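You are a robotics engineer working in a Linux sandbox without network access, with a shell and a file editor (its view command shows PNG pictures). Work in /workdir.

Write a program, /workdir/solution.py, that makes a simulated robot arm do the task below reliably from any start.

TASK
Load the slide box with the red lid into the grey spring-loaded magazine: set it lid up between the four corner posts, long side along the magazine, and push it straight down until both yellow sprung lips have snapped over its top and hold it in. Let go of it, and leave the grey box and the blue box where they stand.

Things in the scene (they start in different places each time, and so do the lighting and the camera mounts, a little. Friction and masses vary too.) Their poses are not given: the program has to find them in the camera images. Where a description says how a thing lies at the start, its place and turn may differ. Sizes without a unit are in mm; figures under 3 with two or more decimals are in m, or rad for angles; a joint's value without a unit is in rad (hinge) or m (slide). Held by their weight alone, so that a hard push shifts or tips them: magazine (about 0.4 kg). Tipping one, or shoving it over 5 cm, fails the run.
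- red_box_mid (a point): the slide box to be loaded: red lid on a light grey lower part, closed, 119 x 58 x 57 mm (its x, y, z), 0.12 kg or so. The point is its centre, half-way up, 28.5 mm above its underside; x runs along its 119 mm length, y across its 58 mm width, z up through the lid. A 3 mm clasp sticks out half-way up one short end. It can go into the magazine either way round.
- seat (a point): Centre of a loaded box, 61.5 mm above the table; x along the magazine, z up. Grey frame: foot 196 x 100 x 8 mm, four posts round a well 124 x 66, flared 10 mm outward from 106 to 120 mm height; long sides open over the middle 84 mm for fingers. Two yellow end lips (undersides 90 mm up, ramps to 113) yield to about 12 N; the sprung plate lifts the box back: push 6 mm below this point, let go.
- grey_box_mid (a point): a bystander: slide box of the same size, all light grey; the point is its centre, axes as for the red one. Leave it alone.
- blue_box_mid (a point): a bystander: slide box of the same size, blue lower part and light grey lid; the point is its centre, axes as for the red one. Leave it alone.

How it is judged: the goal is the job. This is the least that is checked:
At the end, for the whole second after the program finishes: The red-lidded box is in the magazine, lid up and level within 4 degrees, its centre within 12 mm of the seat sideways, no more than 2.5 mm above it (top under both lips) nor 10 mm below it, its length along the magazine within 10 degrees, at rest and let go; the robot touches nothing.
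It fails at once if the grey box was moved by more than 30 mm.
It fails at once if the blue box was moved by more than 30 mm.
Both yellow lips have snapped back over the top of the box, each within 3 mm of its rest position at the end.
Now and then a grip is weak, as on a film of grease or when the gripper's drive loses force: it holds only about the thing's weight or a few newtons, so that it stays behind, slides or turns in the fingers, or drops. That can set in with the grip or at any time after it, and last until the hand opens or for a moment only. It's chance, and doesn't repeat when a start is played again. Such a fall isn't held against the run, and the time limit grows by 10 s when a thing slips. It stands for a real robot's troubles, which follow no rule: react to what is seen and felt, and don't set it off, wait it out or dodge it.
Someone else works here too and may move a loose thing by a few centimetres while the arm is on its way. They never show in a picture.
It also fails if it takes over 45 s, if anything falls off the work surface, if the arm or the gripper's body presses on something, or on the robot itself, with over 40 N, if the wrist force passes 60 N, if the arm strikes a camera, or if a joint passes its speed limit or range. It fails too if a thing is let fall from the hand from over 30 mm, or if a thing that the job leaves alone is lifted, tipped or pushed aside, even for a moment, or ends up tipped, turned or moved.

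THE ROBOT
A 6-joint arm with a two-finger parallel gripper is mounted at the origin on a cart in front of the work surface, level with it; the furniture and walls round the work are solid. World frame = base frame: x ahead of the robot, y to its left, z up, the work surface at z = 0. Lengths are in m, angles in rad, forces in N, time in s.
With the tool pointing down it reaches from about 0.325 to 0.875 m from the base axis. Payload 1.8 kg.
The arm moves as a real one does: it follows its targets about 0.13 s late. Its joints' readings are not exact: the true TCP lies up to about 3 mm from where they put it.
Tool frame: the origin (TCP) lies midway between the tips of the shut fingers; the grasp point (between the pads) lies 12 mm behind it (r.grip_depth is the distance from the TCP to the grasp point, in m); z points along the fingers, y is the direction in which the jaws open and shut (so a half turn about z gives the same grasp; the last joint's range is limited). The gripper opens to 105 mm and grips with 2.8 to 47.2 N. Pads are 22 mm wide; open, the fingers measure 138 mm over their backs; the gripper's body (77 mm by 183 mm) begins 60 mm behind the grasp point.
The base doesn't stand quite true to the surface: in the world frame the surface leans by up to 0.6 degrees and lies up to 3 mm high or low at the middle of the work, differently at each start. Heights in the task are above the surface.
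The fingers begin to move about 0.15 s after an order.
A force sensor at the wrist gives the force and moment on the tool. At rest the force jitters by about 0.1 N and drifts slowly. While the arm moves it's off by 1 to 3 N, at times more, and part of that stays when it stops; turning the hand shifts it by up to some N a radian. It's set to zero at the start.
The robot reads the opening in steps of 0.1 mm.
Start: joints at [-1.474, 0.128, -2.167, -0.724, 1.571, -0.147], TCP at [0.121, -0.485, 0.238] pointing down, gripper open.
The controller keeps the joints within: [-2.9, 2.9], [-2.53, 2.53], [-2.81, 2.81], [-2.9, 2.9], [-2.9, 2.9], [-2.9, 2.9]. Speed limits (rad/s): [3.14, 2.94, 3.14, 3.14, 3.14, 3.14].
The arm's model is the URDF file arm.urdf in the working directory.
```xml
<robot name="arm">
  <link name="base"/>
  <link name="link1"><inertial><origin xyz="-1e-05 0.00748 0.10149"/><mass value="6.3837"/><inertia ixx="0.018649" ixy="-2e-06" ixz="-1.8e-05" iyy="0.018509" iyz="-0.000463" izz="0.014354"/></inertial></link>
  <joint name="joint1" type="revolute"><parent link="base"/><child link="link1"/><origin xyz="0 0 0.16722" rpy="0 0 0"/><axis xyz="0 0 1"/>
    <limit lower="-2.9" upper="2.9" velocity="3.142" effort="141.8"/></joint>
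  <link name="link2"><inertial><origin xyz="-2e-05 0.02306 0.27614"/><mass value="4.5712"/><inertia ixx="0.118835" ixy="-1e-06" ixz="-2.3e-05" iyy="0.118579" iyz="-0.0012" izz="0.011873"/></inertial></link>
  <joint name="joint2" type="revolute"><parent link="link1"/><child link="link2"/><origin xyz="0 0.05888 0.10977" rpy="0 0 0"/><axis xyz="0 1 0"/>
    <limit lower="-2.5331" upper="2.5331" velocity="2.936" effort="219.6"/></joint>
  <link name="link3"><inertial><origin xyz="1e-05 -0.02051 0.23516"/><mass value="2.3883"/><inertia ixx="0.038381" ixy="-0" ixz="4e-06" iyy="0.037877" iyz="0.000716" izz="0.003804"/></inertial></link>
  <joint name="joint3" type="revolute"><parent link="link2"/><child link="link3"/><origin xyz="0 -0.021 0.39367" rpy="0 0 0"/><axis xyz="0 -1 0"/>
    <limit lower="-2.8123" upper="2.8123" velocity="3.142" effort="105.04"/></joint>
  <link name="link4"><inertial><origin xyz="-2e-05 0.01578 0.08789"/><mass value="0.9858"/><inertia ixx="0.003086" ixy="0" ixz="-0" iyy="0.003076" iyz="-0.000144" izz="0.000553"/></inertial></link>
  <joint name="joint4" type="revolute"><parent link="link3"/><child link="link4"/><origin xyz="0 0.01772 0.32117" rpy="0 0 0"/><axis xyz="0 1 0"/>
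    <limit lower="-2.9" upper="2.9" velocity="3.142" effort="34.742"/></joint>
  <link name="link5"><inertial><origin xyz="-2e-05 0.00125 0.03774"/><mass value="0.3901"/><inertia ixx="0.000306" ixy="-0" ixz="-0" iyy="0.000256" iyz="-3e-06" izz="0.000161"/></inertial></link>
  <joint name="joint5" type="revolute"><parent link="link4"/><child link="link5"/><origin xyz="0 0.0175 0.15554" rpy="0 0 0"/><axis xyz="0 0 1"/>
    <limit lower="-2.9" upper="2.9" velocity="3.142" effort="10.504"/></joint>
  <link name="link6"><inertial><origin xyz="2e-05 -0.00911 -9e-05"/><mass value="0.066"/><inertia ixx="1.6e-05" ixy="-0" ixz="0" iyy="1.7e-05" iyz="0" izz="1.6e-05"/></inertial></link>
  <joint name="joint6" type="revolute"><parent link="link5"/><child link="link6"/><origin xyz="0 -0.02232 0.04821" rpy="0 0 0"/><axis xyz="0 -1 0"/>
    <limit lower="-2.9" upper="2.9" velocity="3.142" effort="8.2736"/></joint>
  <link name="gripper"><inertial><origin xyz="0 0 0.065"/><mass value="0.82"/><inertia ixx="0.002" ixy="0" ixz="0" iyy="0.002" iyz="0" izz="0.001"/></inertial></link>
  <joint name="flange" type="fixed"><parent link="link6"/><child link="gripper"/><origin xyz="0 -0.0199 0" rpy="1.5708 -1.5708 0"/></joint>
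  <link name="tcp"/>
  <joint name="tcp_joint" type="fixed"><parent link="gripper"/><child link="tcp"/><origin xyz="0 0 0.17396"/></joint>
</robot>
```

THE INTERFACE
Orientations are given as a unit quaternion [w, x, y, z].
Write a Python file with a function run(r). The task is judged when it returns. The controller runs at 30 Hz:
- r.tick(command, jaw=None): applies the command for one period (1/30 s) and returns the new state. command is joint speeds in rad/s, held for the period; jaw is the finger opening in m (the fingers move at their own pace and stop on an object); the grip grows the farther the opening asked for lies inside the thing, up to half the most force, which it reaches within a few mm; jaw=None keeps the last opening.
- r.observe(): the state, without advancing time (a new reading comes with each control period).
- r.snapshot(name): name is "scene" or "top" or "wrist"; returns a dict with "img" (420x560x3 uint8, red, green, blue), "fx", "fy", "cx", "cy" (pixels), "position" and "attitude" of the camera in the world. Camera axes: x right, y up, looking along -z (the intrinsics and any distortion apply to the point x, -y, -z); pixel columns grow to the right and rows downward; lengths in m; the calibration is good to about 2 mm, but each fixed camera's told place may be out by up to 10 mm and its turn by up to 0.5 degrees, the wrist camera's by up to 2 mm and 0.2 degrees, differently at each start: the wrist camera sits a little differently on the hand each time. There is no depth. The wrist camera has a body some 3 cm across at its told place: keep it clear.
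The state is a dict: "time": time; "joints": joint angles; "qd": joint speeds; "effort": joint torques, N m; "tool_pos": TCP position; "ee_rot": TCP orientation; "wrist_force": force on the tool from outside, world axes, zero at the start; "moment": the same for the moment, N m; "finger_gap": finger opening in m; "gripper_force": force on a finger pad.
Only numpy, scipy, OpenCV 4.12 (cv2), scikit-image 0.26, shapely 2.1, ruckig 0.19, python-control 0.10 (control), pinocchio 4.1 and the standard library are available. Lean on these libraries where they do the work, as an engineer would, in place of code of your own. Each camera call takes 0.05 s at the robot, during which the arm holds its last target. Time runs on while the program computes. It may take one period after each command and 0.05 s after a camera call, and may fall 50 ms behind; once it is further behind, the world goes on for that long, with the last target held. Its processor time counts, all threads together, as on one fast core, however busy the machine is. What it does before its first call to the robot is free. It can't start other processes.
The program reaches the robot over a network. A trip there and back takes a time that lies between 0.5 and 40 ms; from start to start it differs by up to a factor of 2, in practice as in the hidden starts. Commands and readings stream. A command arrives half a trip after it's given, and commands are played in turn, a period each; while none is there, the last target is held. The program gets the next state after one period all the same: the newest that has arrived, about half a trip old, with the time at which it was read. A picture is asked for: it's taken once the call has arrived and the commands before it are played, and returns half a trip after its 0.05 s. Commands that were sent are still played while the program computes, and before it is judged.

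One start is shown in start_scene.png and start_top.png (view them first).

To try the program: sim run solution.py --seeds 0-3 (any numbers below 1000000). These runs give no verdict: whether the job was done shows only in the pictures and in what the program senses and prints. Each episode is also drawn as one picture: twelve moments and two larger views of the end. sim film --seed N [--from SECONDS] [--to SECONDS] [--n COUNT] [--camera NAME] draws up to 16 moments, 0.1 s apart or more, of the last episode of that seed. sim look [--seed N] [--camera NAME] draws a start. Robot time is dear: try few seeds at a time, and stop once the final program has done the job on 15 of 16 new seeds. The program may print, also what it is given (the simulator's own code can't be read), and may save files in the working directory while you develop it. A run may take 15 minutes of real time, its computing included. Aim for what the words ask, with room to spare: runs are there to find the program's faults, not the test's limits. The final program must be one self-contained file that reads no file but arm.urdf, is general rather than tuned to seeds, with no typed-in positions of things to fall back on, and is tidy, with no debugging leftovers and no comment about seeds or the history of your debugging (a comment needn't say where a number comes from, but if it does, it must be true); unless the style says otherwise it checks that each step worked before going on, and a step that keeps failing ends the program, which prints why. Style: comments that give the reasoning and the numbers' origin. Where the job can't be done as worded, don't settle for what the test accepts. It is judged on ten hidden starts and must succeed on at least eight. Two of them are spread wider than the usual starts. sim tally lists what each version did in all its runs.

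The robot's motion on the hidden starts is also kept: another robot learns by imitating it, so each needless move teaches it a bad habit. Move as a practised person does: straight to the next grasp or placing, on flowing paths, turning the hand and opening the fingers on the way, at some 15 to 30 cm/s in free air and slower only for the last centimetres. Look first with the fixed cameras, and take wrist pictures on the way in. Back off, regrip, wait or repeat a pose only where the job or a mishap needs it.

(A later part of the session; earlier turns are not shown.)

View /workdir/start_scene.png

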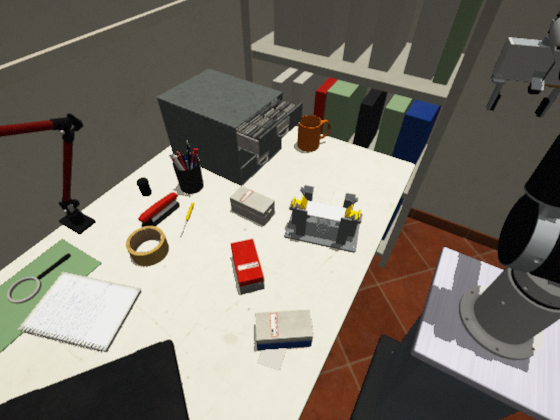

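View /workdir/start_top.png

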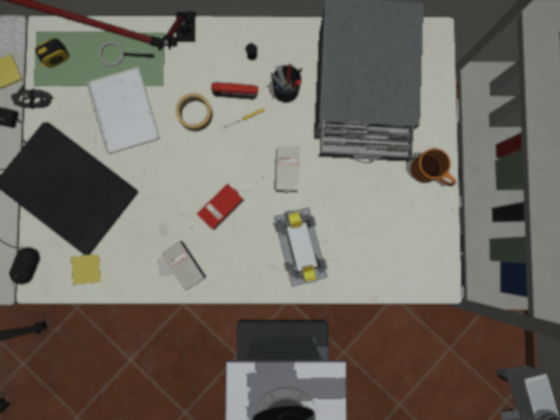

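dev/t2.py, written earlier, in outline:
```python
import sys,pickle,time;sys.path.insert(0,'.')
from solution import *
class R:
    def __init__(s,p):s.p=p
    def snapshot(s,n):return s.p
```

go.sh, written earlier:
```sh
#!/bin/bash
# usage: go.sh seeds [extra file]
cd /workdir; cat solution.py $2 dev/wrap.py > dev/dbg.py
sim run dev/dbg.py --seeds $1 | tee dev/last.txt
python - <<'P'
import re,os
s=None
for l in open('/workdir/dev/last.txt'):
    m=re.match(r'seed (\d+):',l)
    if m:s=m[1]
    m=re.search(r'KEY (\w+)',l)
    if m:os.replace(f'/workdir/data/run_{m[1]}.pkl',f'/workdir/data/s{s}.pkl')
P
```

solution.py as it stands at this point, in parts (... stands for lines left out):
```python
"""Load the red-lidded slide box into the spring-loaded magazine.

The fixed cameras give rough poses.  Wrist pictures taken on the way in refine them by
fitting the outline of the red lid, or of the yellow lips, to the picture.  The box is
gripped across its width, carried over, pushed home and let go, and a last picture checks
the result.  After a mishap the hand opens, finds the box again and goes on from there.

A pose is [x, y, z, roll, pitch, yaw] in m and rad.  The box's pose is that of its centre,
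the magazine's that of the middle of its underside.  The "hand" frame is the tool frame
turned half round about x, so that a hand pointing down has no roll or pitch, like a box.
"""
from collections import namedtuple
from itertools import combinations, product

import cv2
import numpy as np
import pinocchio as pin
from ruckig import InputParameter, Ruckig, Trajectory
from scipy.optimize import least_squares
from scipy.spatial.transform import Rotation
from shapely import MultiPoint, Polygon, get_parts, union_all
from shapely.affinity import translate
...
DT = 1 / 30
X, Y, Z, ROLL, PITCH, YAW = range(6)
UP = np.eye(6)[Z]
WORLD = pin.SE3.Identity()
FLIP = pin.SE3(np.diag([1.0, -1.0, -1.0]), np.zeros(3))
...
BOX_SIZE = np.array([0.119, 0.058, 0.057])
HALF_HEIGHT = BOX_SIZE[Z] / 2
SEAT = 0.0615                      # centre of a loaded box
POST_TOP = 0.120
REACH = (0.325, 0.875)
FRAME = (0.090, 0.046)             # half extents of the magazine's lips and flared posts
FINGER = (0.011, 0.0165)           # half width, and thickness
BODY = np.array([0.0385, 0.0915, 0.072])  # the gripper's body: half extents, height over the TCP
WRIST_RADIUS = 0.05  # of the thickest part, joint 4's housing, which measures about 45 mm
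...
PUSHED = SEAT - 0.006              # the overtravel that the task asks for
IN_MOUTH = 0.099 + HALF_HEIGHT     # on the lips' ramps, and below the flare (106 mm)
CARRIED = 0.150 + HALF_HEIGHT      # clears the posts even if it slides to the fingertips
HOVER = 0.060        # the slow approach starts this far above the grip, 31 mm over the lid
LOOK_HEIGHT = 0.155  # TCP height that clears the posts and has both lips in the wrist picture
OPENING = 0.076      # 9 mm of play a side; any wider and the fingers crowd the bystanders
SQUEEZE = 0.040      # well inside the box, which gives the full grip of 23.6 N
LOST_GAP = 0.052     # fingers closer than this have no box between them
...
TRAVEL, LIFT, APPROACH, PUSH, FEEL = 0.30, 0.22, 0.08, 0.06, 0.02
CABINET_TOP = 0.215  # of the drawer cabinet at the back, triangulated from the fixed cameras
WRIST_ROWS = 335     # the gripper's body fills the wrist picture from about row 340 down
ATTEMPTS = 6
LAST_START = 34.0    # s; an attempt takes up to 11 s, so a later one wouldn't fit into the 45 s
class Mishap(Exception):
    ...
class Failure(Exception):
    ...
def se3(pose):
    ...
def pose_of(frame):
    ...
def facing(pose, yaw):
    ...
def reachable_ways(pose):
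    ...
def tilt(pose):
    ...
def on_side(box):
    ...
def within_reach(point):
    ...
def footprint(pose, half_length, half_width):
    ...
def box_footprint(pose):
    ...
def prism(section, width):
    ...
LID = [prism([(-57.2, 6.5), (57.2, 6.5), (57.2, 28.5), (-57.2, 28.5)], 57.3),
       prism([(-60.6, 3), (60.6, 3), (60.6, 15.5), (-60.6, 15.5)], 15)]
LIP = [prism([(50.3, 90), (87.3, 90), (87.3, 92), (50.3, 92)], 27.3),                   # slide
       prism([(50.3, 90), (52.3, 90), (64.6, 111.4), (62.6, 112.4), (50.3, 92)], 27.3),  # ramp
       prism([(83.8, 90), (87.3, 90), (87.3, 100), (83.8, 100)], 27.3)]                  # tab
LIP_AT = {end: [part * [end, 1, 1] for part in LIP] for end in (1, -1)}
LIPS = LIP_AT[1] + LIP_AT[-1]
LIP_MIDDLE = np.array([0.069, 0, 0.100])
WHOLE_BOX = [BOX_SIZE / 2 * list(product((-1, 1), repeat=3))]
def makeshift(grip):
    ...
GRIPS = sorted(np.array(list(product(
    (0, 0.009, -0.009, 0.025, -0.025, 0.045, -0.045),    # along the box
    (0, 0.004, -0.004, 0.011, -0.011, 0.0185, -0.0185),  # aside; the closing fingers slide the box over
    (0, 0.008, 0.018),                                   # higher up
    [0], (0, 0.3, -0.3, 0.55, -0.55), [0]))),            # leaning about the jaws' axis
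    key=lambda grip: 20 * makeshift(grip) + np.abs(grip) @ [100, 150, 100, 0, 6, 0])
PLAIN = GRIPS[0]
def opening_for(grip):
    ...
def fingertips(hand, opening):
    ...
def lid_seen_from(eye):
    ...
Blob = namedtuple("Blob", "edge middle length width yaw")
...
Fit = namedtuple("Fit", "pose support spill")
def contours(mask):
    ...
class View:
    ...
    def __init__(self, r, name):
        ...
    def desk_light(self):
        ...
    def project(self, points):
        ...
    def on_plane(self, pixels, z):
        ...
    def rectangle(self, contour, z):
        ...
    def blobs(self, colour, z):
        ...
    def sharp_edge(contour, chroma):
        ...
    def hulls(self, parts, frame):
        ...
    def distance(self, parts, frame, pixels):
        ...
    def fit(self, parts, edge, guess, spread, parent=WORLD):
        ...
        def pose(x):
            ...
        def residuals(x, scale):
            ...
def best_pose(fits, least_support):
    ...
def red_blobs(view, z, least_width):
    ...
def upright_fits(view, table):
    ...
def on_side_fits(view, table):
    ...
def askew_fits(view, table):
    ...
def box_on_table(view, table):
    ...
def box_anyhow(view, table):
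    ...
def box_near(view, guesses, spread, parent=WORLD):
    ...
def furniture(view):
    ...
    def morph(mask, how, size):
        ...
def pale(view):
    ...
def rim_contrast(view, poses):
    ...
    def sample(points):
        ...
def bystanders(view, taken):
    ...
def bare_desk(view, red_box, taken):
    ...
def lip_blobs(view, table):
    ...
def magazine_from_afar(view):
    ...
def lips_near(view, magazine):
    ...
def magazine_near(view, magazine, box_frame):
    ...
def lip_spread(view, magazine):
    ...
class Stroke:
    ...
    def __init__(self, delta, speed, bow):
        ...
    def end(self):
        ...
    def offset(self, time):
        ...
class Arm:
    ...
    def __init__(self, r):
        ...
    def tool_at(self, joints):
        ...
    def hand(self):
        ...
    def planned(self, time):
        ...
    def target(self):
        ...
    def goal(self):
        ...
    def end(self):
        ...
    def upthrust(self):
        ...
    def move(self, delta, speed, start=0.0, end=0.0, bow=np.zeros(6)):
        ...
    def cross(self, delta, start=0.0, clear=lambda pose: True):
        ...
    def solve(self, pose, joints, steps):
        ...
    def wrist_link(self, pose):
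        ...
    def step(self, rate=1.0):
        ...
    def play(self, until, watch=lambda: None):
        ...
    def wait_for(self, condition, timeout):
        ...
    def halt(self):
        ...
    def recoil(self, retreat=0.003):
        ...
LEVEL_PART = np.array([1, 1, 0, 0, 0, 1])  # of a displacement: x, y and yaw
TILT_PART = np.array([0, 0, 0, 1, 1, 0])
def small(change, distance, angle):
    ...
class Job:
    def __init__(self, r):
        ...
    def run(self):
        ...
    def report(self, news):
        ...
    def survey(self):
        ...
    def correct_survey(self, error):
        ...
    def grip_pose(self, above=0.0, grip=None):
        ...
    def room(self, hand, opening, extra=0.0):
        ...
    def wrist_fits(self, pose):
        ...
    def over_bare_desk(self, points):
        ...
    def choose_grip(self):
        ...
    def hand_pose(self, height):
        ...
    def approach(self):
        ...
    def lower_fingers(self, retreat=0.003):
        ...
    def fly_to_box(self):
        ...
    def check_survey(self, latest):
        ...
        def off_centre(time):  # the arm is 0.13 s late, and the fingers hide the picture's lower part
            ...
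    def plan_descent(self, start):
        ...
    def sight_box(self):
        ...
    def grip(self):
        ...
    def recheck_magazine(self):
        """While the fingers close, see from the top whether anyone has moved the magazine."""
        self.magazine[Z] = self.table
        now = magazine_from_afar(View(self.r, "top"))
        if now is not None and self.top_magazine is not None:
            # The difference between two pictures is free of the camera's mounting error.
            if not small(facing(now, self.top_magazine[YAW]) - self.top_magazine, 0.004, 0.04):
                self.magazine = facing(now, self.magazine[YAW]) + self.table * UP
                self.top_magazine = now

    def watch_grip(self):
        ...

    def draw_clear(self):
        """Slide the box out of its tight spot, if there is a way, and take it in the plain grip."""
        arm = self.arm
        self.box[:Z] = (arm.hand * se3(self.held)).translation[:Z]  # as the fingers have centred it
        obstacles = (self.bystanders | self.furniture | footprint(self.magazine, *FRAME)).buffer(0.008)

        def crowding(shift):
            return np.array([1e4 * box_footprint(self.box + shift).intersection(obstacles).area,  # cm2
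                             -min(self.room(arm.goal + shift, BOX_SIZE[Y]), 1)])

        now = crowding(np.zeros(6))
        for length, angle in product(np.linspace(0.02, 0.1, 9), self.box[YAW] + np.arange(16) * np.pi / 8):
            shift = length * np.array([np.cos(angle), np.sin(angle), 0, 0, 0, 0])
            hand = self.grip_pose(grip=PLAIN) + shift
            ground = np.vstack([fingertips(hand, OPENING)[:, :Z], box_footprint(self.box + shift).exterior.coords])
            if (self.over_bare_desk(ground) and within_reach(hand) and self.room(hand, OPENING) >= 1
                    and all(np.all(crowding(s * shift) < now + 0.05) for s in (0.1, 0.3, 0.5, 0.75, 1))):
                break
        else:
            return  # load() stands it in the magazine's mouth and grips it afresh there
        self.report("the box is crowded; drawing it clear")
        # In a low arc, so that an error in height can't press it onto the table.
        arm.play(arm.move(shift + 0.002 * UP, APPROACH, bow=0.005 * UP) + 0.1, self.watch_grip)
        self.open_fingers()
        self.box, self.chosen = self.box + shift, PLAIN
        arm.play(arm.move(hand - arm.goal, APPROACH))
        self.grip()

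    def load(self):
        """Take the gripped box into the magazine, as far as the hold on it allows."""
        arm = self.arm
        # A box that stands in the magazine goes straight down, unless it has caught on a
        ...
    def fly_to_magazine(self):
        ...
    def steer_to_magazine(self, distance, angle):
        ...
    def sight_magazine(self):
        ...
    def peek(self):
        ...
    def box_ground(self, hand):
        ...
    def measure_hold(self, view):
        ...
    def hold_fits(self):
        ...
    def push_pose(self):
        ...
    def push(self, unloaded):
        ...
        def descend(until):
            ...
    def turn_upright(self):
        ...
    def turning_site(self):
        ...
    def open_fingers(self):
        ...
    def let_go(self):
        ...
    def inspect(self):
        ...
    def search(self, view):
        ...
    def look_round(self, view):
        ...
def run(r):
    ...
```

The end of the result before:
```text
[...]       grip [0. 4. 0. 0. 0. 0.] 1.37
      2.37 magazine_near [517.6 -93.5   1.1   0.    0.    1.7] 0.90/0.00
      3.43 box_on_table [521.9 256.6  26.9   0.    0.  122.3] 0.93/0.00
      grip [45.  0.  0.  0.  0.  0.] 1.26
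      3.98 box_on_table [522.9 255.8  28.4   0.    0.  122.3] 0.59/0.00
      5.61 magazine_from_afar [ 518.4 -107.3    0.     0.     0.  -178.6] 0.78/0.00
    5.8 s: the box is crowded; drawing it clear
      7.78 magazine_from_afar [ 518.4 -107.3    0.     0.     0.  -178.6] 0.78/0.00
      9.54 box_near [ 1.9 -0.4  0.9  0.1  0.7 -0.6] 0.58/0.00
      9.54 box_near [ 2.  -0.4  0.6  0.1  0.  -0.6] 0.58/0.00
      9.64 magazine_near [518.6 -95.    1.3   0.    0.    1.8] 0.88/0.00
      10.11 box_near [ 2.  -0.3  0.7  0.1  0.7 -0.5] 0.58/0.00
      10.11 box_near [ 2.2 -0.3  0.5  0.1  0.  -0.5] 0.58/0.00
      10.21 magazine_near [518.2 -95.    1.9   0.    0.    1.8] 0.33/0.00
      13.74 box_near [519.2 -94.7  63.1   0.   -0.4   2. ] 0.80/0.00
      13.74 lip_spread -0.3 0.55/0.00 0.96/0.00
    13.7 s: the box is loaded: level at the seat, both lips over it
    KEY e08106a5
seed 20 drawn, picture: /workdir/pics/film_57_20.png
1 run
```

```bash
cd /workdir && python - <<'P'
s=open('solution.py').read()
def rep(a,b):
    global s
    assert s.count(a)==1,a
    s=s.replace(a,b)
rep('''            # The difference between two pictures is free of the camera's mounting error.
            if not small(facing(now, self.top_magazine[YAW]) - self.top_magazine, 0.004, 0.04):
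                self.magazine = facing(now, self.magazine[YAW]) + self.table * UP
                self.top_magazine = now
''','''            # The difference between two pictures is free of the camera's mounting error.  A
            # small one may come of the arm hiding a lip, and is left to the wrist camera.
            change = facing(now, self.top_magazine[YAW]) - self.top_magazine
            if not small(change, 0.012, 0.15):
                self.magazine, self.top_magazine = self.magazine + change, now
''')
rep('''        arm.play(arm.move(hand - arm.goal, APPROACH))
        self.grip()
''','''        arm.play(arm.move(hand - arm.goal, APPROACH))
        seen = box_near(View(self.r, "wrist"), [self.box], [0.02, 0.02, 0, 0, 0, 0.2])
        if seen is not None and not small(seen - self.box, 0.004, 0.04):  # an off-centre finger turns it
            self.box = seen
            arm.play(arm.move(self.grip_pose() - arm.goal, APPROACH))
        self.grip()
''')
open('solution.py','w').write(s)
P
python -m pyflakes solution.py; dev/go.sh 44; sed -n '/^class Job/,/def watch_grip/p' solution.py
```

```text
seed 44: ran (16.19 s, 0.16 s of it while the program computed)
  peaks (forces smoothed over 0.04 s; joint_speed as a share of its limit): {'wrist_N': 8.83, 'joint_speed': 0.37}
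  printed:
      0.00 box_on_table [709.3  10.1  28.5   0.    0.  178.5] 0.89/0.00
      0.00 magazine_from_afar [ 435.1 -118.     0.     0.     0.  -153.1] 0.75/0.00
      grip [-45.   18.5   8.    0.  -17.2   0. ] 0.58
      2.18 magazine_near [ 426.4 -115.1    3.9    0.     0.    27.5] 0.52/0.00
      3.28 box_on_table [699.5  11.6  23.6   0.    0.  178.7] 0.98/0.00
      3.75 box_on_table [698.7  10.2  24.5   0.    0.  178.7] 0.99/0.00
      5.42 magazine_from_afar [ 435.1 -118.     0.     0.     0.  -153. ] 0.70/0.00
    5.7 s: the box is crowded; drawing it clear
      7.68 box_near [713.1  38.8  24.5   0.    0.  -10.8] 0.42/0.00
      8.58 magazine_from_afar [ 437.4 -125.1    0.     0.     0.  -159.2] 0.57/0.00
      10.68 box_near [-1.1  1.   2.6 -0.   1.3 -0.1] 0.56/0.00
      10.68 box_near [-0.9  1.   2.1 -0.   0.  -0.1] 0.56/0.00
      10.78 magazine_near None 
      11.25 box_near [-1.1  1.   2.7 -0.   1.1  0. ] 0.56/0.00
      11.25 box_near [-0.9  1.   2.2 -0.   0.   0. ] 0.56/0.00
      11.35 magazine_near [ 423.6 -116.7    1.1    0.     0.    27.3] 0.29/0.00
      14.82 box_near [ 424.7 -116.7   60.8   -0.6   -0.6   27.4] 0.81/0.00
      14.82 lip_spread -0.5 0.47/0.00 0.94/0.00
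    14.8 s: the box is loaded: level at the seat, both lips over it
    KEY e3aae736
seed 44 drawn, picture: /workdir/pics/film_58_44.png
1 run
class Job:
    def __init__(self, r):
        self.r = r
        self.arm = Arm(r)
        # Camera-to-hand transform, taken at rest: it gives the hand's pose in any later picture.
        self.mount = View(r, "wrist").frame.actInv(self.arm.hand)
        self.table = 0.0            # height of the surface as the wrist camera sees it
        self.box = self.magazine = None
        self.held = None            # the box's pose in the hand frame
        self.magazine_seen = False  # by the wrist camera, with the box in the hand
        self.in_magazine = False    # the box stands between the posts
        self.fallen = False         # the box lies where it fell, perhaps against a neighbour
        self.chosen = PLAIN         # the grip being made
        self.blocked = []           # places along the box where a finger has met something
        self.top = View(r, "top")   # the table before the arm is in the way
        self.furniture = furniture(self.top)
        self.bystanders = None      # the ground under the other two boxes
        self.bare = None            # mask of the free desk in that picture
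        self.top_magazine = None    # the magazine as the top camera last saw it

    def run(self):
        self.survey()
        for _ in range(ATTEMPTS):
            try:
                self.approach()
                self.grip()
                if on_side(self.box):
                    self.turn_upright()
                else:
                    if makeshift(self.chosen) and tilt(self.box) == 0:
                        self.draw_clear()
                    self.load()
            except Mishap as mishap:
                self.report(mishap)
            self.let_go()
            if self.inspect():
                self.report("the box is loaded: level at the seat, both lips over it")
                return
            if self.arm.state["time"] > LAST_START:
                raise Failure("the box isn't loaded and no time is left for another attempt")
        raise Failure(f"the box isn't loaded after {ATTEMPTS} attempts")

    def report(self, news):
        print(f"{self.arm.state['time']:.1f} s: {news}")

    def survey(self):
        """Rough poses (to 15 mm or so) from the top camera, or else from the scene camera."""
        self.box = box_on_table(self.top, self.table)
        self.magazine = self.top_magazine = magazine_from_afar(self.top)
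        if self.box is None or self.magazine is None:
            scene = View(self.r, "scene")
            if self.box is None:
                self.box = box_on_table(scene, self.table)
            if self.magazine is None:
                self.magazine = magazine_from_afar(scene)
        if self.box is None or self.magazine is None:
            raise Failure(f"neither fixed camera shows the {'red box' if self.box is None else 'magazine'}")
        frame = footprint(self.magazine, *FRAME)
        self.bystanders = bystanders(self.top, box_footprint(self.box) | frame.buffer(-0.015))
        self.bare = bare_desk(self.top, self.box, self.bystanders | frame.buffer(0.01))

    def correct_survey(self, error):
        """Shift the box's surroundings by what has turned out to be the top camera's error."""
        self.top.place[:Z] += error
        self.furniture = translate(self.furniture, *error)
        self.bystanders = translate(self.bystanders, *error)

    def grip_pose(self, above=0.0, grip=None):
        """The hand's pose for the chosen grip, or that far above it."""
        grip = self.chosen if grip is None else grip
        square = self.box * [1, 1, 1, 0, 0, 1] if on_side(self.box) else self.box
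        return facing(pose_of(se3(square) * se3(grip + above * UP)), self.box[YAW])

    def room(self, hand, opening, extra=0.0):
        """The least gap between the hand and its surroundings, as a share of the gap wanted plus `extra`."""
        tips = fingertips(hand, opening)
        body = np.array(list(product((-1, 1), np.linspace(-1, 1, 11), (1, 2)))) * BODY
        camera = self.mount.inverse().translation + 0.015 * np.array(list(product((-1, 1), repeat=3)))
        points = np.vstack([tips, np.vstack([body, camera]) @ se3(hand).rotation.T + hand[:ROLL]])
        shares = [np.inf]
        # A bystander's place is good to about 4 mm; the tall things' outlines are rougher.
        for ground, top, wanted in ((self.bystanders, BOX_SIZE[Z] + 0.002, 0.006),
                                    (footprint(self.magazine, *FRAME), POST_TOP + 0.002, 0.012),
                                    (self.furniture, CABINET_TOP + 0.005, 0.016)):
            low = points[points[:, Z] < self.table + top, :Z]
            if len(low) and not ground.is_empty:
                shares.append(MultiPoint(low).convex_hull.distance(ground) / (wanted + extra))
        return min(shares)

    def wrist_fits(self, pose):
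        """Whether the arm can lean the hand as in `pose` with its wrist above the boxes and posts.

        The wrist's link is square to the fingers: it swings down as the hand leans towards the base.
        """
        link = self.arm.wrist_link(pose)
        if link is None:
            return False
        underside = link[:, Z] - WRIST_RADIUS - self.table
        near_posts = np.hypot(*(link - self.magazine[:ROLL])[:, :Z].T) < np.hypot(*FRAME) + 2 * WRIST_RADIUS
        return np.all(underside > np.where(near_posts, POST_TOP, BOX_SIZE[Z]) + 0.01)

    def over_bare_desk(self, points):
        columns, rows = np.int32(self.top.project(np.c_[points[:, :Z], np.full(len(points), HALF_HEIGHT)])).T
        height, width = self.bare.shape
        return self.bare[rows.clip(0, height - 1), columns.clip(0, width - 1)].all()

    def choose_grip(self):
        """The simplest grip with all the room wanted or, failing that, the one with the most."""
        grips = [grip for grip in GRIPS if all(abs(grip[X] - along) > 0.024 for along in self.blocked)]
        if on_side(self.box):  # pinched high, so that the lower finger stays off the table as it turns
            grips = [grip for grip in grips if grip[Z] > 0.015 and tilt(grip) == 0]
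        if self.fallen:  # it may have to be lifted in this grip, and would swing if held by its end
            grips = [grip for grip in grips if abs(grip[X]) < 0.03]
        grips.sort(key=lambda grip: grip[PITCH] * self.chosen[PITCH] < 0)  # keep to a lean once begun
        best, most = None, 0.2
        for grip in grips:
            hand, opening = self.grip_pose(grip=grip), opening_for(grip)
            room = self.room(hand, opening)
            outer_finger = fingertips(hand, opening)[int(grip[Y] > 0)::2]
            if (room > most and (opening == OPENING or self.over_bare_desk(outer_finger))
                    and (tilt(grip) == 0 or self.wrist_fits(hand))):
                best, most = grip, room
            if most >= 1:
                break
        if best is None:
            raise Failure("there is no room for the hand at the box")
        self.chosen, self.arm.jaw = best, opening_for(best)

    def hand_pose(self, height):
        """The hand's pose that holds the box level and centred `height` above the magazine's foot."""
        pose = pose_of(se3(self.magazine + height * UP) * se3(self.held).inverse())
        return facing(pose, self.magazine[YAW])

    def approach(self):
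        """Bring the open fingers down on either side of the box."""
        arm = self.arm
        yaw = arm.goal[YAW]
        # Of the ways round to take and to load the box, the pair with the least turning.
        self.box, self.magazine = min(
            product(reachable_ways(self.box), reachable_ways(self.magazine)),
            key=lambda way: abs(way[0][YAW] - yaw) + abs(way[1][YAW] - way[0][YAW]))
        if self.in_magazine:  # just seen from close by, and the open fingers are already over it
            self.chosen = PLAIN
            lined_up = arm.move((self.grip_pose() - arm.goal) * (1 - UP), APPROACH)
            arm.move(self.grip_pose() - arm.goal, APPROACH, start=lined_up - 0.2)
        else:
            self.choose_grip()
            self.fly_to_box()
        if not self.lower_fingers():
            if not self.in_magazine:
                self.blocked.append(self.chosen[X])
            raise Mishap("a finger came down on something")

    def lower_fingers(self, retreat=0.003):
        """Play out a planned descent; False if it had to stop at a touch."""
        arm = self.arm
        unloaded = arm.upthrust
        while arm.clock < arm.end:
            arm.step()
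            if arm.upthrust - unloaded > 7:  # N; the sensor errs by up to 3 N in motion
                arm.recoil(retreat)
                return False
        return True

    def fly_to_box(self):
        """Go over the box, steering by wrist pictures, and start the fingers on their way down."""
        arm = self.arm
        way = self.grip_pose(HOVER) - arm.goal
        arrival = arm.cross(way * (1 - UP))
        above = arm.move(way * UP, LIFT, end=arrival + 0.35)
        # If a move of 4 cm could bring the box too near something, that must be placed well.
        if np.hypot(*way[:Z]) > 0.3 and not self.fallen and self.room(self.grip_pose(), OPENING, 0.04) < 1:
            self.check_survey(above - 0.75)
        # One picture on the way down, about 10 cm over the lid, to bend the path by ...
        if np.hypot(*way[:Z]) > 0.1:
            arm.play(above - 0.45)
            if self.sight_box():
                above = max(above, arm.move(self.grip_pose(HOVER) - arm.goal, LIFT))
        self.plan_descent(above - 0.3)
        # ... and one at the last moment that allows a stop.
        arm.play(above - 0.05)
        for _ in range(3):
            if not self.sight_box():
                break
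            change = self.grip_pose() - arm.goal
            if small(change, 0.006, 0.06):  # within the fingers' play
                arm.move(change, LIFT)
                return
            # It has been moved: stop short of the lid, shift over and look once more.
            arm.halt()
            arm.play(arm.move((self.grip_pose() - arm.goal) * (1 - UP), LIFT))
            self.plan_descent(arm.clock)
        arm.halt()
        raise Mishap("the box isn't under the hand")

    def check_survey(self, latest):
        """Measure the top camera's error on the magazine, in passing, when the view of it is best."""
        arm = self.arm

        def off_centre(time):  # the arm is 0.13 s late, and the fingers hide the picture's lower part
            mouth = self.magazine[:ROLL] + [0, 0, LIP_MIDDLE[Z]]
            ray = self.mount.act(se3(arm.planned(time - 0.13)).actInv(mouth))
            return np.linalg.norm(ray / np.linalg.norm(ray) - [0, -0.15, 1])

        arm.play(min(np.arange(arm.clock, latest, 0.1), key=off_centre))
        seen = magazine_near(View(self.r, "wrist"), self.magazine, se3(self.box))
        if seen is not None and np.hypot(*(seen - self.magazine)[:Z]) < 0.022:  # else it has been moved
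            error = (seen - self.magazine)[:Z]
            self.magazine = seen
            self.box[:Z] += error
            self.correct_survey(error)

    def plan_descent(self, start):
        way = self.grip_pose() - self.arm.goal
        legs = [(1.0, APPROACH)]
        tips = fingertips(self.grip_pose(), opening_for(self.chosen))
        if self.fallen or self.chosen[Y] or not self.over_bare_desk(tips):
            # There may be no room beside the box, so the fingertips feel their way past the
            # level of the neighbours' lids.
            edges = self.table + BOX_SIZE[Z] + np.array([0.007, -0.006])
            first, second = np.clip((edges - self.arm.goal[Z]) / min(way[Z], -1e-3), 0, 1)
            legs = [(first, APPROACH), (second - first, FEEL), (1 - second, APPROACH)]
        for share, speed in legs:
            start = self.arm.move(share * way, speed, start) - 0.1

    def sight_box(self):
        """Update the box's pose from a wrist picture; False if it isn't seen near where it was."""
        view = View(self.r, "wrist")
        box = box_on_table(view, self.table) if tilt(self.box) == 0 else None
        if box is None:  # on its side, leaning on something, or half hidden by the hand
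            leans = tilt(self.box) > 0 and not on_side(self.box)
            spread = [0.02, 0.02, 0.02, 0.1, 0.1, 0.1] if leans else [0.02, 0.02, 0, 0, 0, 0.1]
            box = box_near(view, [self.box], spread)
        if box is None or np.hypot(*(box - self.box)[:Z]) > 0.1:
            return False
        box = facing(box, self.box[YAW])
        change, self.box = (box - self.box) * (1 - UP), box
        if not self.fallen:
            self.table = box[Z] - HALF_HEIGHT
        if not small(change, 0.008, 0.1):  # more than the error left in a checked survey
            self.choose_grip()
        elif not self.fallen:
            self.correct_survey(change[:Z])
        return True

    def grip(self):
        arm = self.arm
        arm.jaw = SQUEEZE
        arm.play(arm.clock + 0.15)  # the arm settles before the fingers start
        if not self.in_magazine:
            self.recheck_magazine()
        # A full grip reads 23.6 N; the fingers get there within 0.4 s of the order.
        firm = arm.wait_for(lambda: arm.state["gripper_force"] > 15, 0.6)
        if abs(arm.state["finger_gap"] - BOX_SIZE[Y]) > 0.004:
            raise Mishap("the fingers didn't close on the box's width")
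        if not firm:
            raise Mishap("the grip is weak")
        self.held = pose_of(arm.hand.actInv(se3(self.box)))
        self.held[Y] = 0  # the fingers have centred it
        self.blocked = []

    def recheck_magazine(self):
        """While the fingers close, see from the top whether anyone has moved the magazine."""
        self.magazine[Z] = self.table
        now = magazine_from_afar(View(self.r, "top"))
        if now is not None and self.top_magazine is not None:
            # The difference between two pictures is free of the camera's mounting error.  A
            # small one may come of the arm hiding a lip, and is left to the wrist camera.
            change = facing(now, self.top_magazine[YAW]) - self.top_magazine
            if not small(change, 0.012, 0.15):
                self.magazine, self.top_magazine = self.magazine + change, now

    def watch_grip(self):
```

```bash
cd /workdir && python - <<'P'
s=open('solution.py').read()
def rep(a,b):
    global s
    assert s.count(a)==1,a
    s=s.replace(a,b)
rep("        if self.fallen:  # it may have to be lifted in this grip, and would swing if held by its end\n",
    "        if tilt(self.box) > 0:  # it has to be lifted in this grip, and would swing if held by its end\n")
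rep('''The fixed cameras give rough poses.  Wrist pictures taken on the way in refine them by
fitting the outline of the red lid, or of the yellow lips, to the picture.  The box is
gripped across its width, carried over, pushed home and let go, and a last picture checks
the result.  After a mishap the hand opens, finds the box again and goes on from there.
''','''The fixed cameras give rough poses.  Wrist pictures taken on the way in refine them by
fitting the outline of the red lid, or of the yellow lips, to the picture.  The box is
gripped across its width, carried over, pushed home and let go, and a last picture checks
the result.  A box too close to something for that grip is first drawn clear.  After a
mishap the hand opens, finds the box again and goes on from there.
''')
rep("self.fallen = False         # the box lies where it fell, perhaps against a neighbour",
    "self.fallen = False         # a mishap has shifted the box, perhaps against a neighbour")
rep('''        self.bare = None            # mask of the free desk in that picture
''','''        self.bare = None            # mask of the free desk in the top picture
''')
rep("        # If a move of 4 cm could bring the box too near something, that must be placed well.\n",
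    "        # If a move of 4 cm could crowd the box, its surroundings have to be known exactly.\n")
rep('''            ground = np.vstack([fingertips(hand, OPENING)[:, :Z], box_footprint(self.box + shift).exterior.coords])
            if (self.over_bare_desk(ground) and''','''            corners = box_footprint(self.box + shift).exterior.coords
            ground = np.vstack([fingertips(hand, OPENING)[:, :Z], corners])
            if (self.over_bare_desk(ground) and''')
rep('''        def crowding(shift):
''','''        def crowding(shift):  # of the box and of the hand; neither may grow on the way
''')
rep('''        columns, rows = np.int32(self.top.project(np.c_[points[:, :Z], np.full(len(points), HALF_HEIGHT)])).T
''','''        pixels = self.top.project(np.c_[points[:, :Z], np.full(len(points), HALF_HEIGHT)])
        columns, rows = np.int32(pixels).T
''')
open('solution.py','w').write(s)
P
python -m pyflakes solution.py; awk 'length>112{print FNR": "length}' solution.py; grep -n -i "seed\|debug" solution.py; sim run solution.py --seeds 2000-2003
```

```text
seed 2000: ran (12.32 s)
  peaks (forces smoothed over 0.04 s; joint_speed as a share of its limit): {'wrist_N': 10.26, 'joint_speed': 0.31}; upsets: ['red_box was moved 18 mm at 2.9 s']
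  printed:
    10.9 s: the box is loaded: level at the seat, both lips over it
seed 2001: ran (12.16 s)
  peaks (forces smoothed over 0.04 s; joint_speed as a share of its limit): {'wrist_N': 9.7, 'joint_speed': 0.33}
  printed:
    10.8 s: the box is loaded: level at the seat, both lips over it
seed 2002: ran (12.65 s)
  peaks (forces smoothed over 0.04 s; joint_speed as a share of its limit): {'wrist_N': 9.9, 'joint_speed': 0.26}
  printed:
    11.3 s: the box is loaded: level at the seat, both lips over it
seed 2003: ran (12.0 s)
  peaks (forces smoothed over 0.04 s; joint_speed as a share of its limit): {'wrist_N': 9.62, 'joint_speed': 0.26}
  printed:
    10.6 s: the box is loaded: level at the seat, both lips over it
seed 2000 drawn, picture: /workdir/pics/film_62_2000.png
seed 2001 drawn, picture: /workdir/pics/film_62_2001.png
seed 2002 drawn, picture: /workdir/pics/film_62_2002.png
seed 2003 drawn, picture: /workdir/pics/film_62_2003.png
4 run
```

```bash
cd /workdir && sim run solution.py --seeds 2004-2009
```

```text
seed 2004: ran (11.62 s)
  peaks (forces smoothed over 0.04 s; joint_speed as a share of its limit): {'wrist_N': 9.52, 'joint_speed': 0.28}; upsets: ['red_box was moved 35 mm at 2.1 s']
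  printed:
    10.2 s: the box is loaded: level at the seat, both lips over it
seed 2005: ran (11.97 s)
  peaks (forces smoothed over 0.04 s; joint_speed as a share of its limit): {'wrist_N': 8.91, 'joint_speed': 0.32}; upsets: ['red_box was moved 27 mm at 2.9 s']
  printed:
    10.6 s: the box is loaded: level at the seat, both lips over it
seed 2006: ran (12.81 s)
  peaks (forces smoothed over 0.04 s; joint_speed as a share of its limit): {'wrist_N': 8.71, 'joint_speed': 0.54}; upsets: ['red_box was moved 24 mm at 3.3 s']
  printed:
    11.4 s: the box is loaded: level at the seat, both lips over it
seed 2007: ran (12.72 s)
  peaks (forces smoothed over 0.04 s; joint_speed as a share of its limit): {'wrist_N': 9.14, 'joint_speed': 0.31}; upsets: ['red_box was moved 34 mm at 3.1 s']
  printed:
    11.3 s: the box is loaded: level at the seat, both lips over it
seed 2008: ran (11.99 s)
  peaks (forces smoothed over 0.04 s; joint_speed as a share of its limit): {'wrist_N': 9.11, 'joint_speed': 0.32}
  printed:
    10.6 s: the box is loaded: level at the seat, both lips over it
seed 2009: ran (11.86 s)
  peaks (forces smoothed over 0.04 s; joint_speed as a share of its limit): {'wrist_N': 9.67, 'joint_speed': 0.27}; upsets: ['red_box was moved 31 mm at 2.7 s']
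  printed:
    10.5 s: the box is loaded: level at the seat, both lips over it
seed 2004 drawn, picture: /workdir/pics/film_68_2004.png
seed 2005 drawn, picture: /workdir/pics/film_68_2005.png
seed 2006 drawn, picture: /workdir/pics/film_68_2006.png
seed 2007 drawn, picture: /workdir/pics/film_68_2007.png
seed 2008 drawn, picture: /workdir/pics/film_68_2008.png
seed 2009 drawn, picture: /workdir/pics/film_68_2009.png
6 run
```

```bash
cd /workdir && sim run solution.py --seeds 2010-2015; sim tally | tail -8
```

```text
seed 2010: ran (12.11 s)
  peaks (forces smoothed over 0.04 s; joint_speed as a share of its limit): {'wrist_N': 8.18, 'joint_speed': 0.45}
  printed:
    10.7 s: the box is loaded: level at the seat, both lips over it
seed 2011: ran (12.22 s)
  peaks (forces smoothed over 0.04 s; joint_speed as a share of its limit): {'wrist_N': 9.09, 'joint_speed': 0.59}; upsets: ['red_box was moved 30 mm at 2.9 s']
  printed:
    10.8 s: the box is loaded: level at the seat, both lips over it
seed 2012: ran (11.54 s)
  peaks (forces smoothed over 0.04 s; joint_speed as a share of its limit): {'wrist_N': 8.48, 'joint_speed': 0.27}
  printed:
    10.2 s: the box is loaded: level at the seat, both lips over it
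seed 2013: ran (11.65 s)
  peaks (forces smoothed over 0.04 s; joint_speed as a share of its limit): {'wrist_N': 9.97, 'joint_speed': 0.58}; upsets: ['red_box was moved 24 mm at 2.5 s']
  printed:
    10.3 s: the box is loaded: level at the seat, both lips over it
seed 2014: ran (15.06 s)
  peaks (forces smoothed over 0.04 s; joint_speed as a share of its limit): {'wrist_N': 9.03, 'joint_speed': 0.59}; upsets: ['red_box was moved 28 mm at 2.5 s']
  printed:
    5.2 s: the box is crowded; drawing it clear
    13.7 s: the box is loaded: level at the seat, both lips over it
seed 2015: ran (12.47 s)
  peaks (forces smoothed over 0.04 s; joint_speed as a share of its limit): {'wrist_N': 8.28, 'joint_speed': 0.28}; upsets: ['red_box was moved 31 mm at 3.3 s']
  printed:
    11.1 s: the box is loaded: level at the seat, both lips over it
seed 2010 drawn, picture: /workdir/pics/film_74_2010.png
seed 2011 drawn, picture: /workdir/pics/film_74_2011.png
seed 2012 drawn, picture: /workdir/pics/film_74_2012.png
seed 2013 drawn, picture: /workdir/pics/film_74_2013.png
seed 2014 drawn, picture: /workdir/pics/film_74_2014.png
seed 2015 drawn, picture: /workdir/pics/film_74_2015.png
6 run
version 26, dev/dbg.py: 1 runs, on seeds 12; peak wrist force 6 N, highest fall 64 mm, largest shift of a thing to be left alone 26 mm
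version 27, dev/dbg.py: 1 runs, on seeds 12; peak wrist force 20 N, highest fall 64 mm, largest shift of a thing to be left alone 26 mm
version 28, dev/dbg.py: 1 runs, on seeds 44; peak wrist force 8 N, highest fall 0 mm, largest shift of a thing to be left alone 0 mm
version 29, solution.py: 4 runs, on seeds 1000-1003; peak wrist force 60 N, highest fall 0 mm, largest shift of a thing to be left alone 8 mm
version 30, dev/dbg.py: 2 runs, on seeds 152,1000; peak wrist force 42 N, highest fall 4 mm, largest shift of a thing to be left alone 0 mm
version 31, dev/dbg.py: 3 runs, on seeds 20,44,152; peak wrist force 10 N, highest fall 2 mm, largest shift of a thing to be left alone 0 mm
version 32, dev/dbg.py: 1 runs, on seeds 44; peak wrist force 9 N, highest fall 1 mm, largest shift of a thing to be left alone 0 mm
version 33, solution.py as it stands: 16 runs, on seeds 2000-2015; peak wrist force 10 N, highest fall 1 mm, largest shift of a thing to be left alone 0 mm
```

```bash
cd /workdir && python - <<'P'
import cv2,glob,numpy as np
T=[]
for s in range(2000,2016):
    im=cv2.imread(sorted(glob.glob(f'pics/film_*_{s}.png'))[-1]);T.append(cv2.putText(im[675:1065,75:525].copy(),str(s),(5,380),0,.9,(255,0,255),2))
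cv2.imwrite('dev/m.png',np.vstack([np.hstack(T[i:i+4]) for i in range(0,16,4)]))
P
```

View /workdir/dev/m.png

View /workdir/pics/film_74_2014.png

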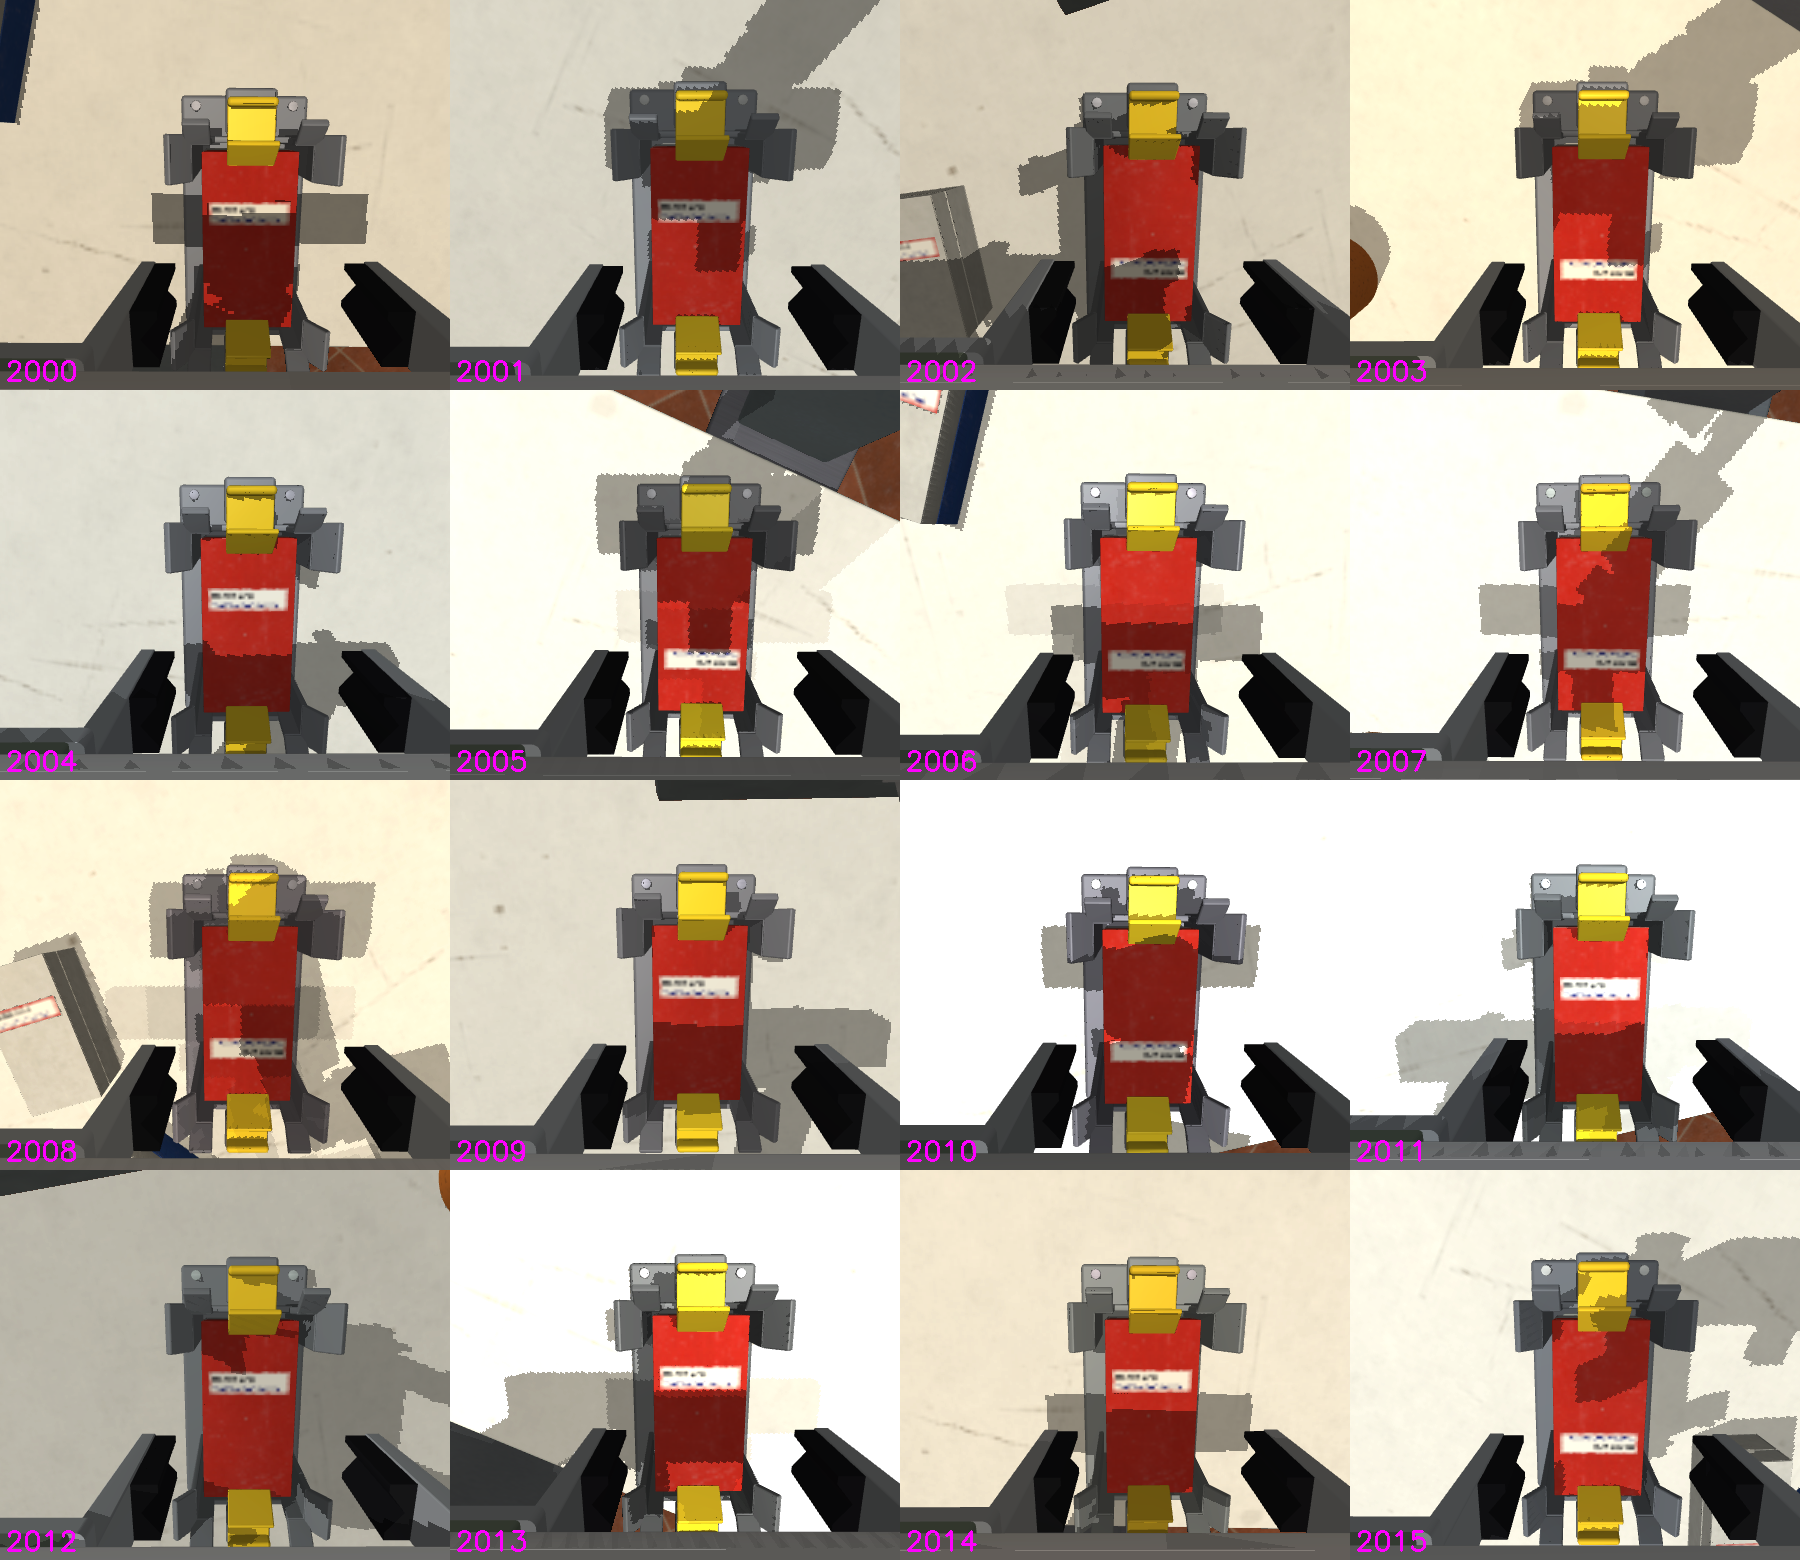

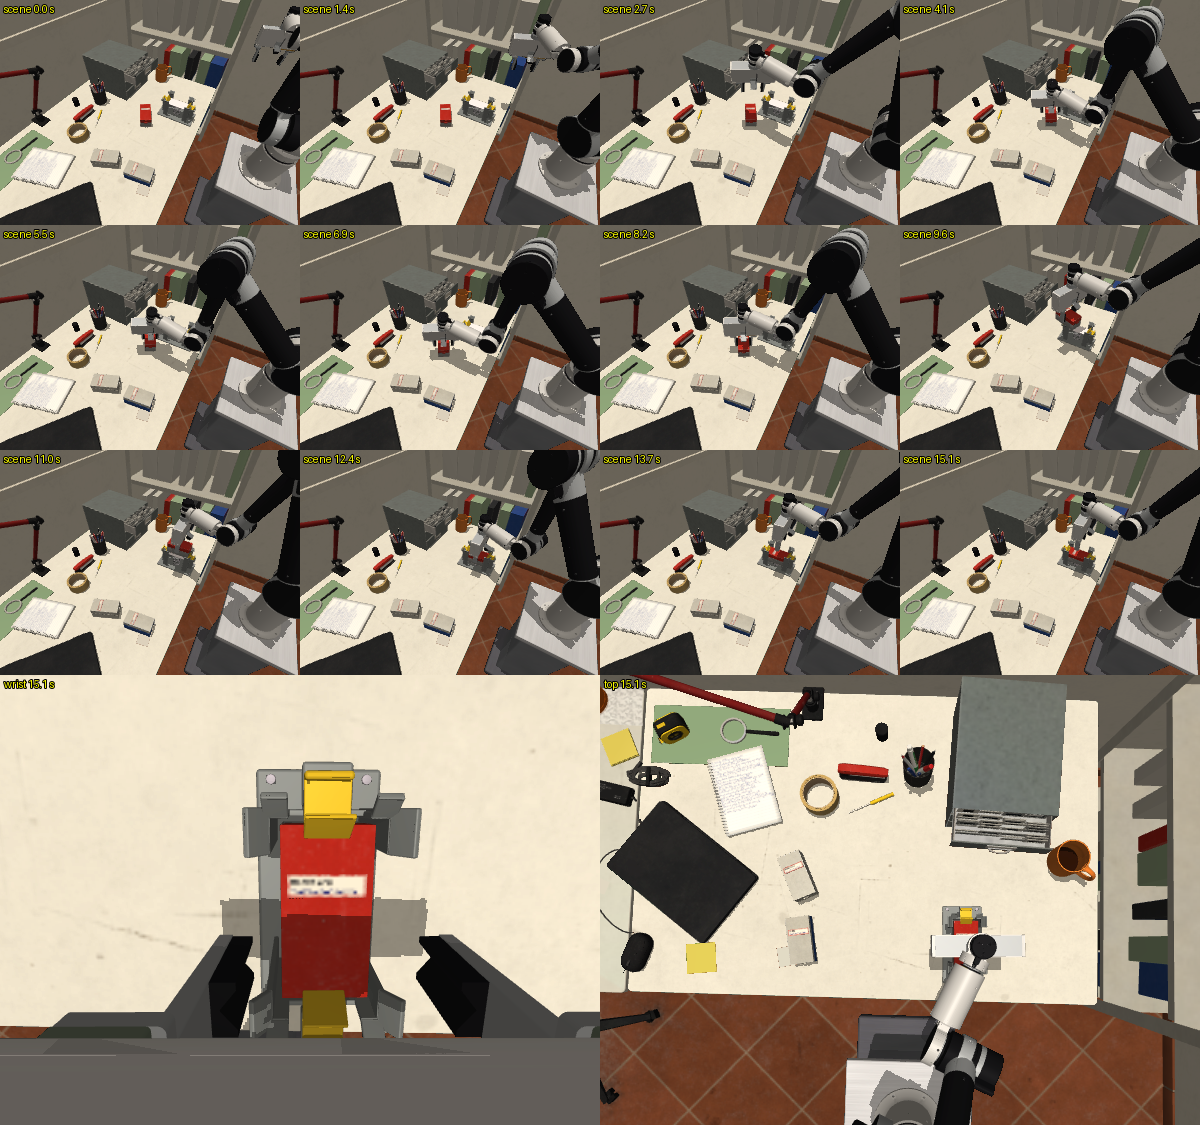

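```bash
cd /workdir && cat > dev/t18.py <<'P'
# offline: recorded pictures through the final code, with an ideal arm and a drop at the recorded time
from t2 import *
for seed,drop in((12,6.75),(16,6.1)):
    log,pics=pickle.load(open(f'data/s{seed}.pkl','rb'))
    class RR:
        def __init__(s):s.q=np.array(pics[0]['state']['joints']);s.t=.2;s.jaw=.105;s.lost=0;s.P={n:[p for p in pics if p['name']==n] for n in('wrist','top','scene')}
        def observe(s):
            if s.lost==0 and s.t>drop-.4 and s.jaw<.05:s.lost=1
            if s.lost==1 and s.jaw>.05:s.lost=2
            g=s.jaw if s.lost==1 else max(s.jaw,.0583)
            return dict(pics[0]['state'],joints=s.q.copy(),time=s.t,finger_gap=g,gripper_force=23.6*(s.jaw<.05 and s.lost!=1),wrist_force=np.array([0,0,0.]))
        def tick(s,v,jaw=None):s.q+=v/30;s.t+=1/30;s.jaw=jaw or s.jaw;return s.observe()
        def snapshot(s,n):return s.P[n].pop(0) if len(s.P[n])>1 else s.P[n][0]
    Job.check_survey=lambda *a:None;print(seed);run(RR())
P
PYTHONPATH=dev:$PYTHONPATH python dev/t18.py; PYTHONPATH=dev:$PYTHONPATH python dev/t11.py | grep -c "no room"; sim tally | tail -1; grep -n "open(\|Urdf" solution.py
```

```text
12
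6.5 s: the box slipped out of the fingers
10.7 s: the box lies on its side; turning it upright
10.7 s: stopped: there is no room to turn the box upright
16
5.9 s: the box slipped out of the fingers
15.4 s: the box sat badly in the hand, so it is set in to be gripped afresh
16.4 s: the box is loaded: level at the seat, both lips over it
2
version 33, solution.py as it stands: 16 runs, on seeds 2000-2015; peak wrist force 10 N, highest fall 1 mm, largest shift of a thing to be left alone 0 mm
540:        self.model = pin.buildModelFromUrdf("arm.urdf")
```

```bash
cd /workdir && cat > dev/t19.py <<'P'
src=open('dev/t18.py').read().replace("((12,6.75),(16,6.1))","((12,6.75),)")
from t2 import *
_t=Job.turning_site
def t(s):
    print(s.box*S,s.held*S,s.arm.goal*S,s.top.place)
    im=np.uint8(np.dstack(s.top.rgb[::-1]).clip(0,255));im[s.bare==0]//=2;cv2.imwrite('dev/m.png',cv2.resize(im,None,fx=2,fy=2))
    w=s.wrist_fits;n=[]
    def ww(p):o=w(p);n.append(p*S);return o
    s.wrist_fits=ww
    try:return _t(s)
    finally:print(len(n));print(np.array(n)[:12])
Job.turning_site=t
exec(src)
P
PYTHONPATH=dev:$PYTHONPATH python dev/t19.py
```

View /workdir/dev/m.png

```text
12
6.5 s: the box slipped out of the fingers
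10.7 s: the box lies on its side; turning it upright
[ 708.9  220.7   28.   -90.     0.  -103.7] [  0.   0. -18. -90.  -0.   0.] [ 708.9  220.7   46.     0.     0.  -103.7] [0.4 0.  1.4]
1
[[484.4 374.2  45.9  56.2   0.  -34.9]]
10.7 s: stopped: there is no room to turn the box upright
```

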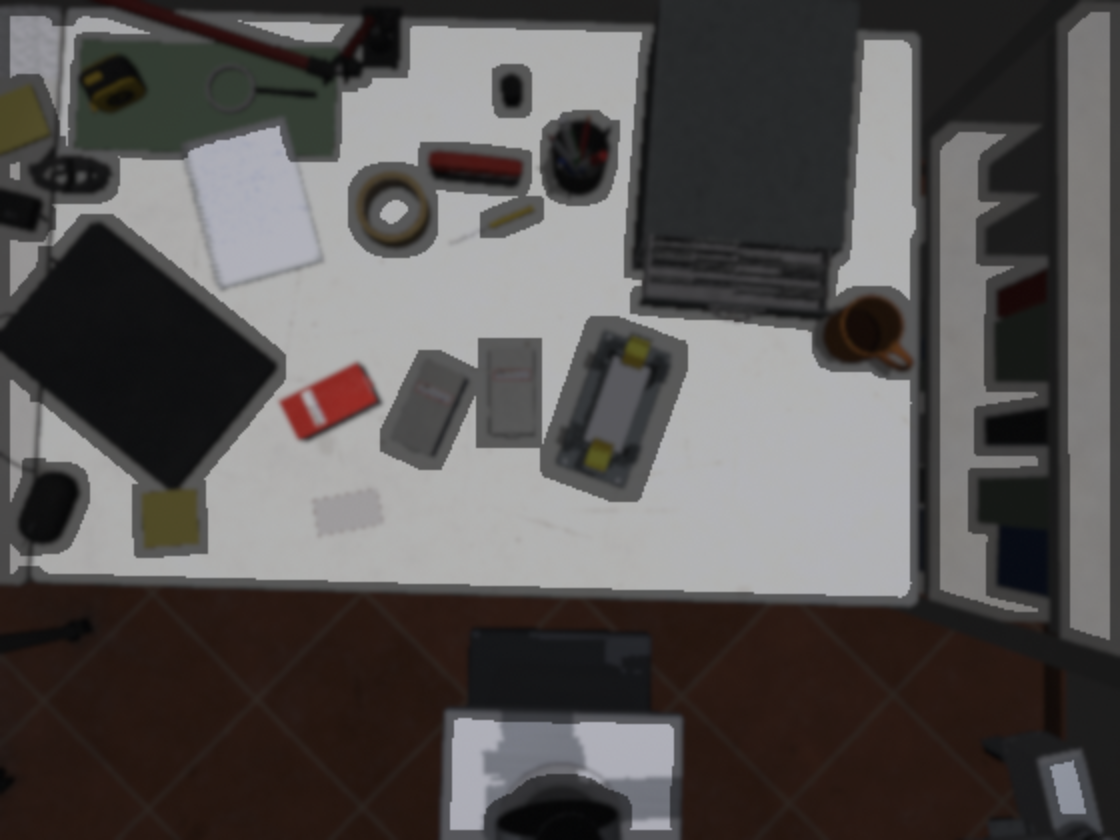

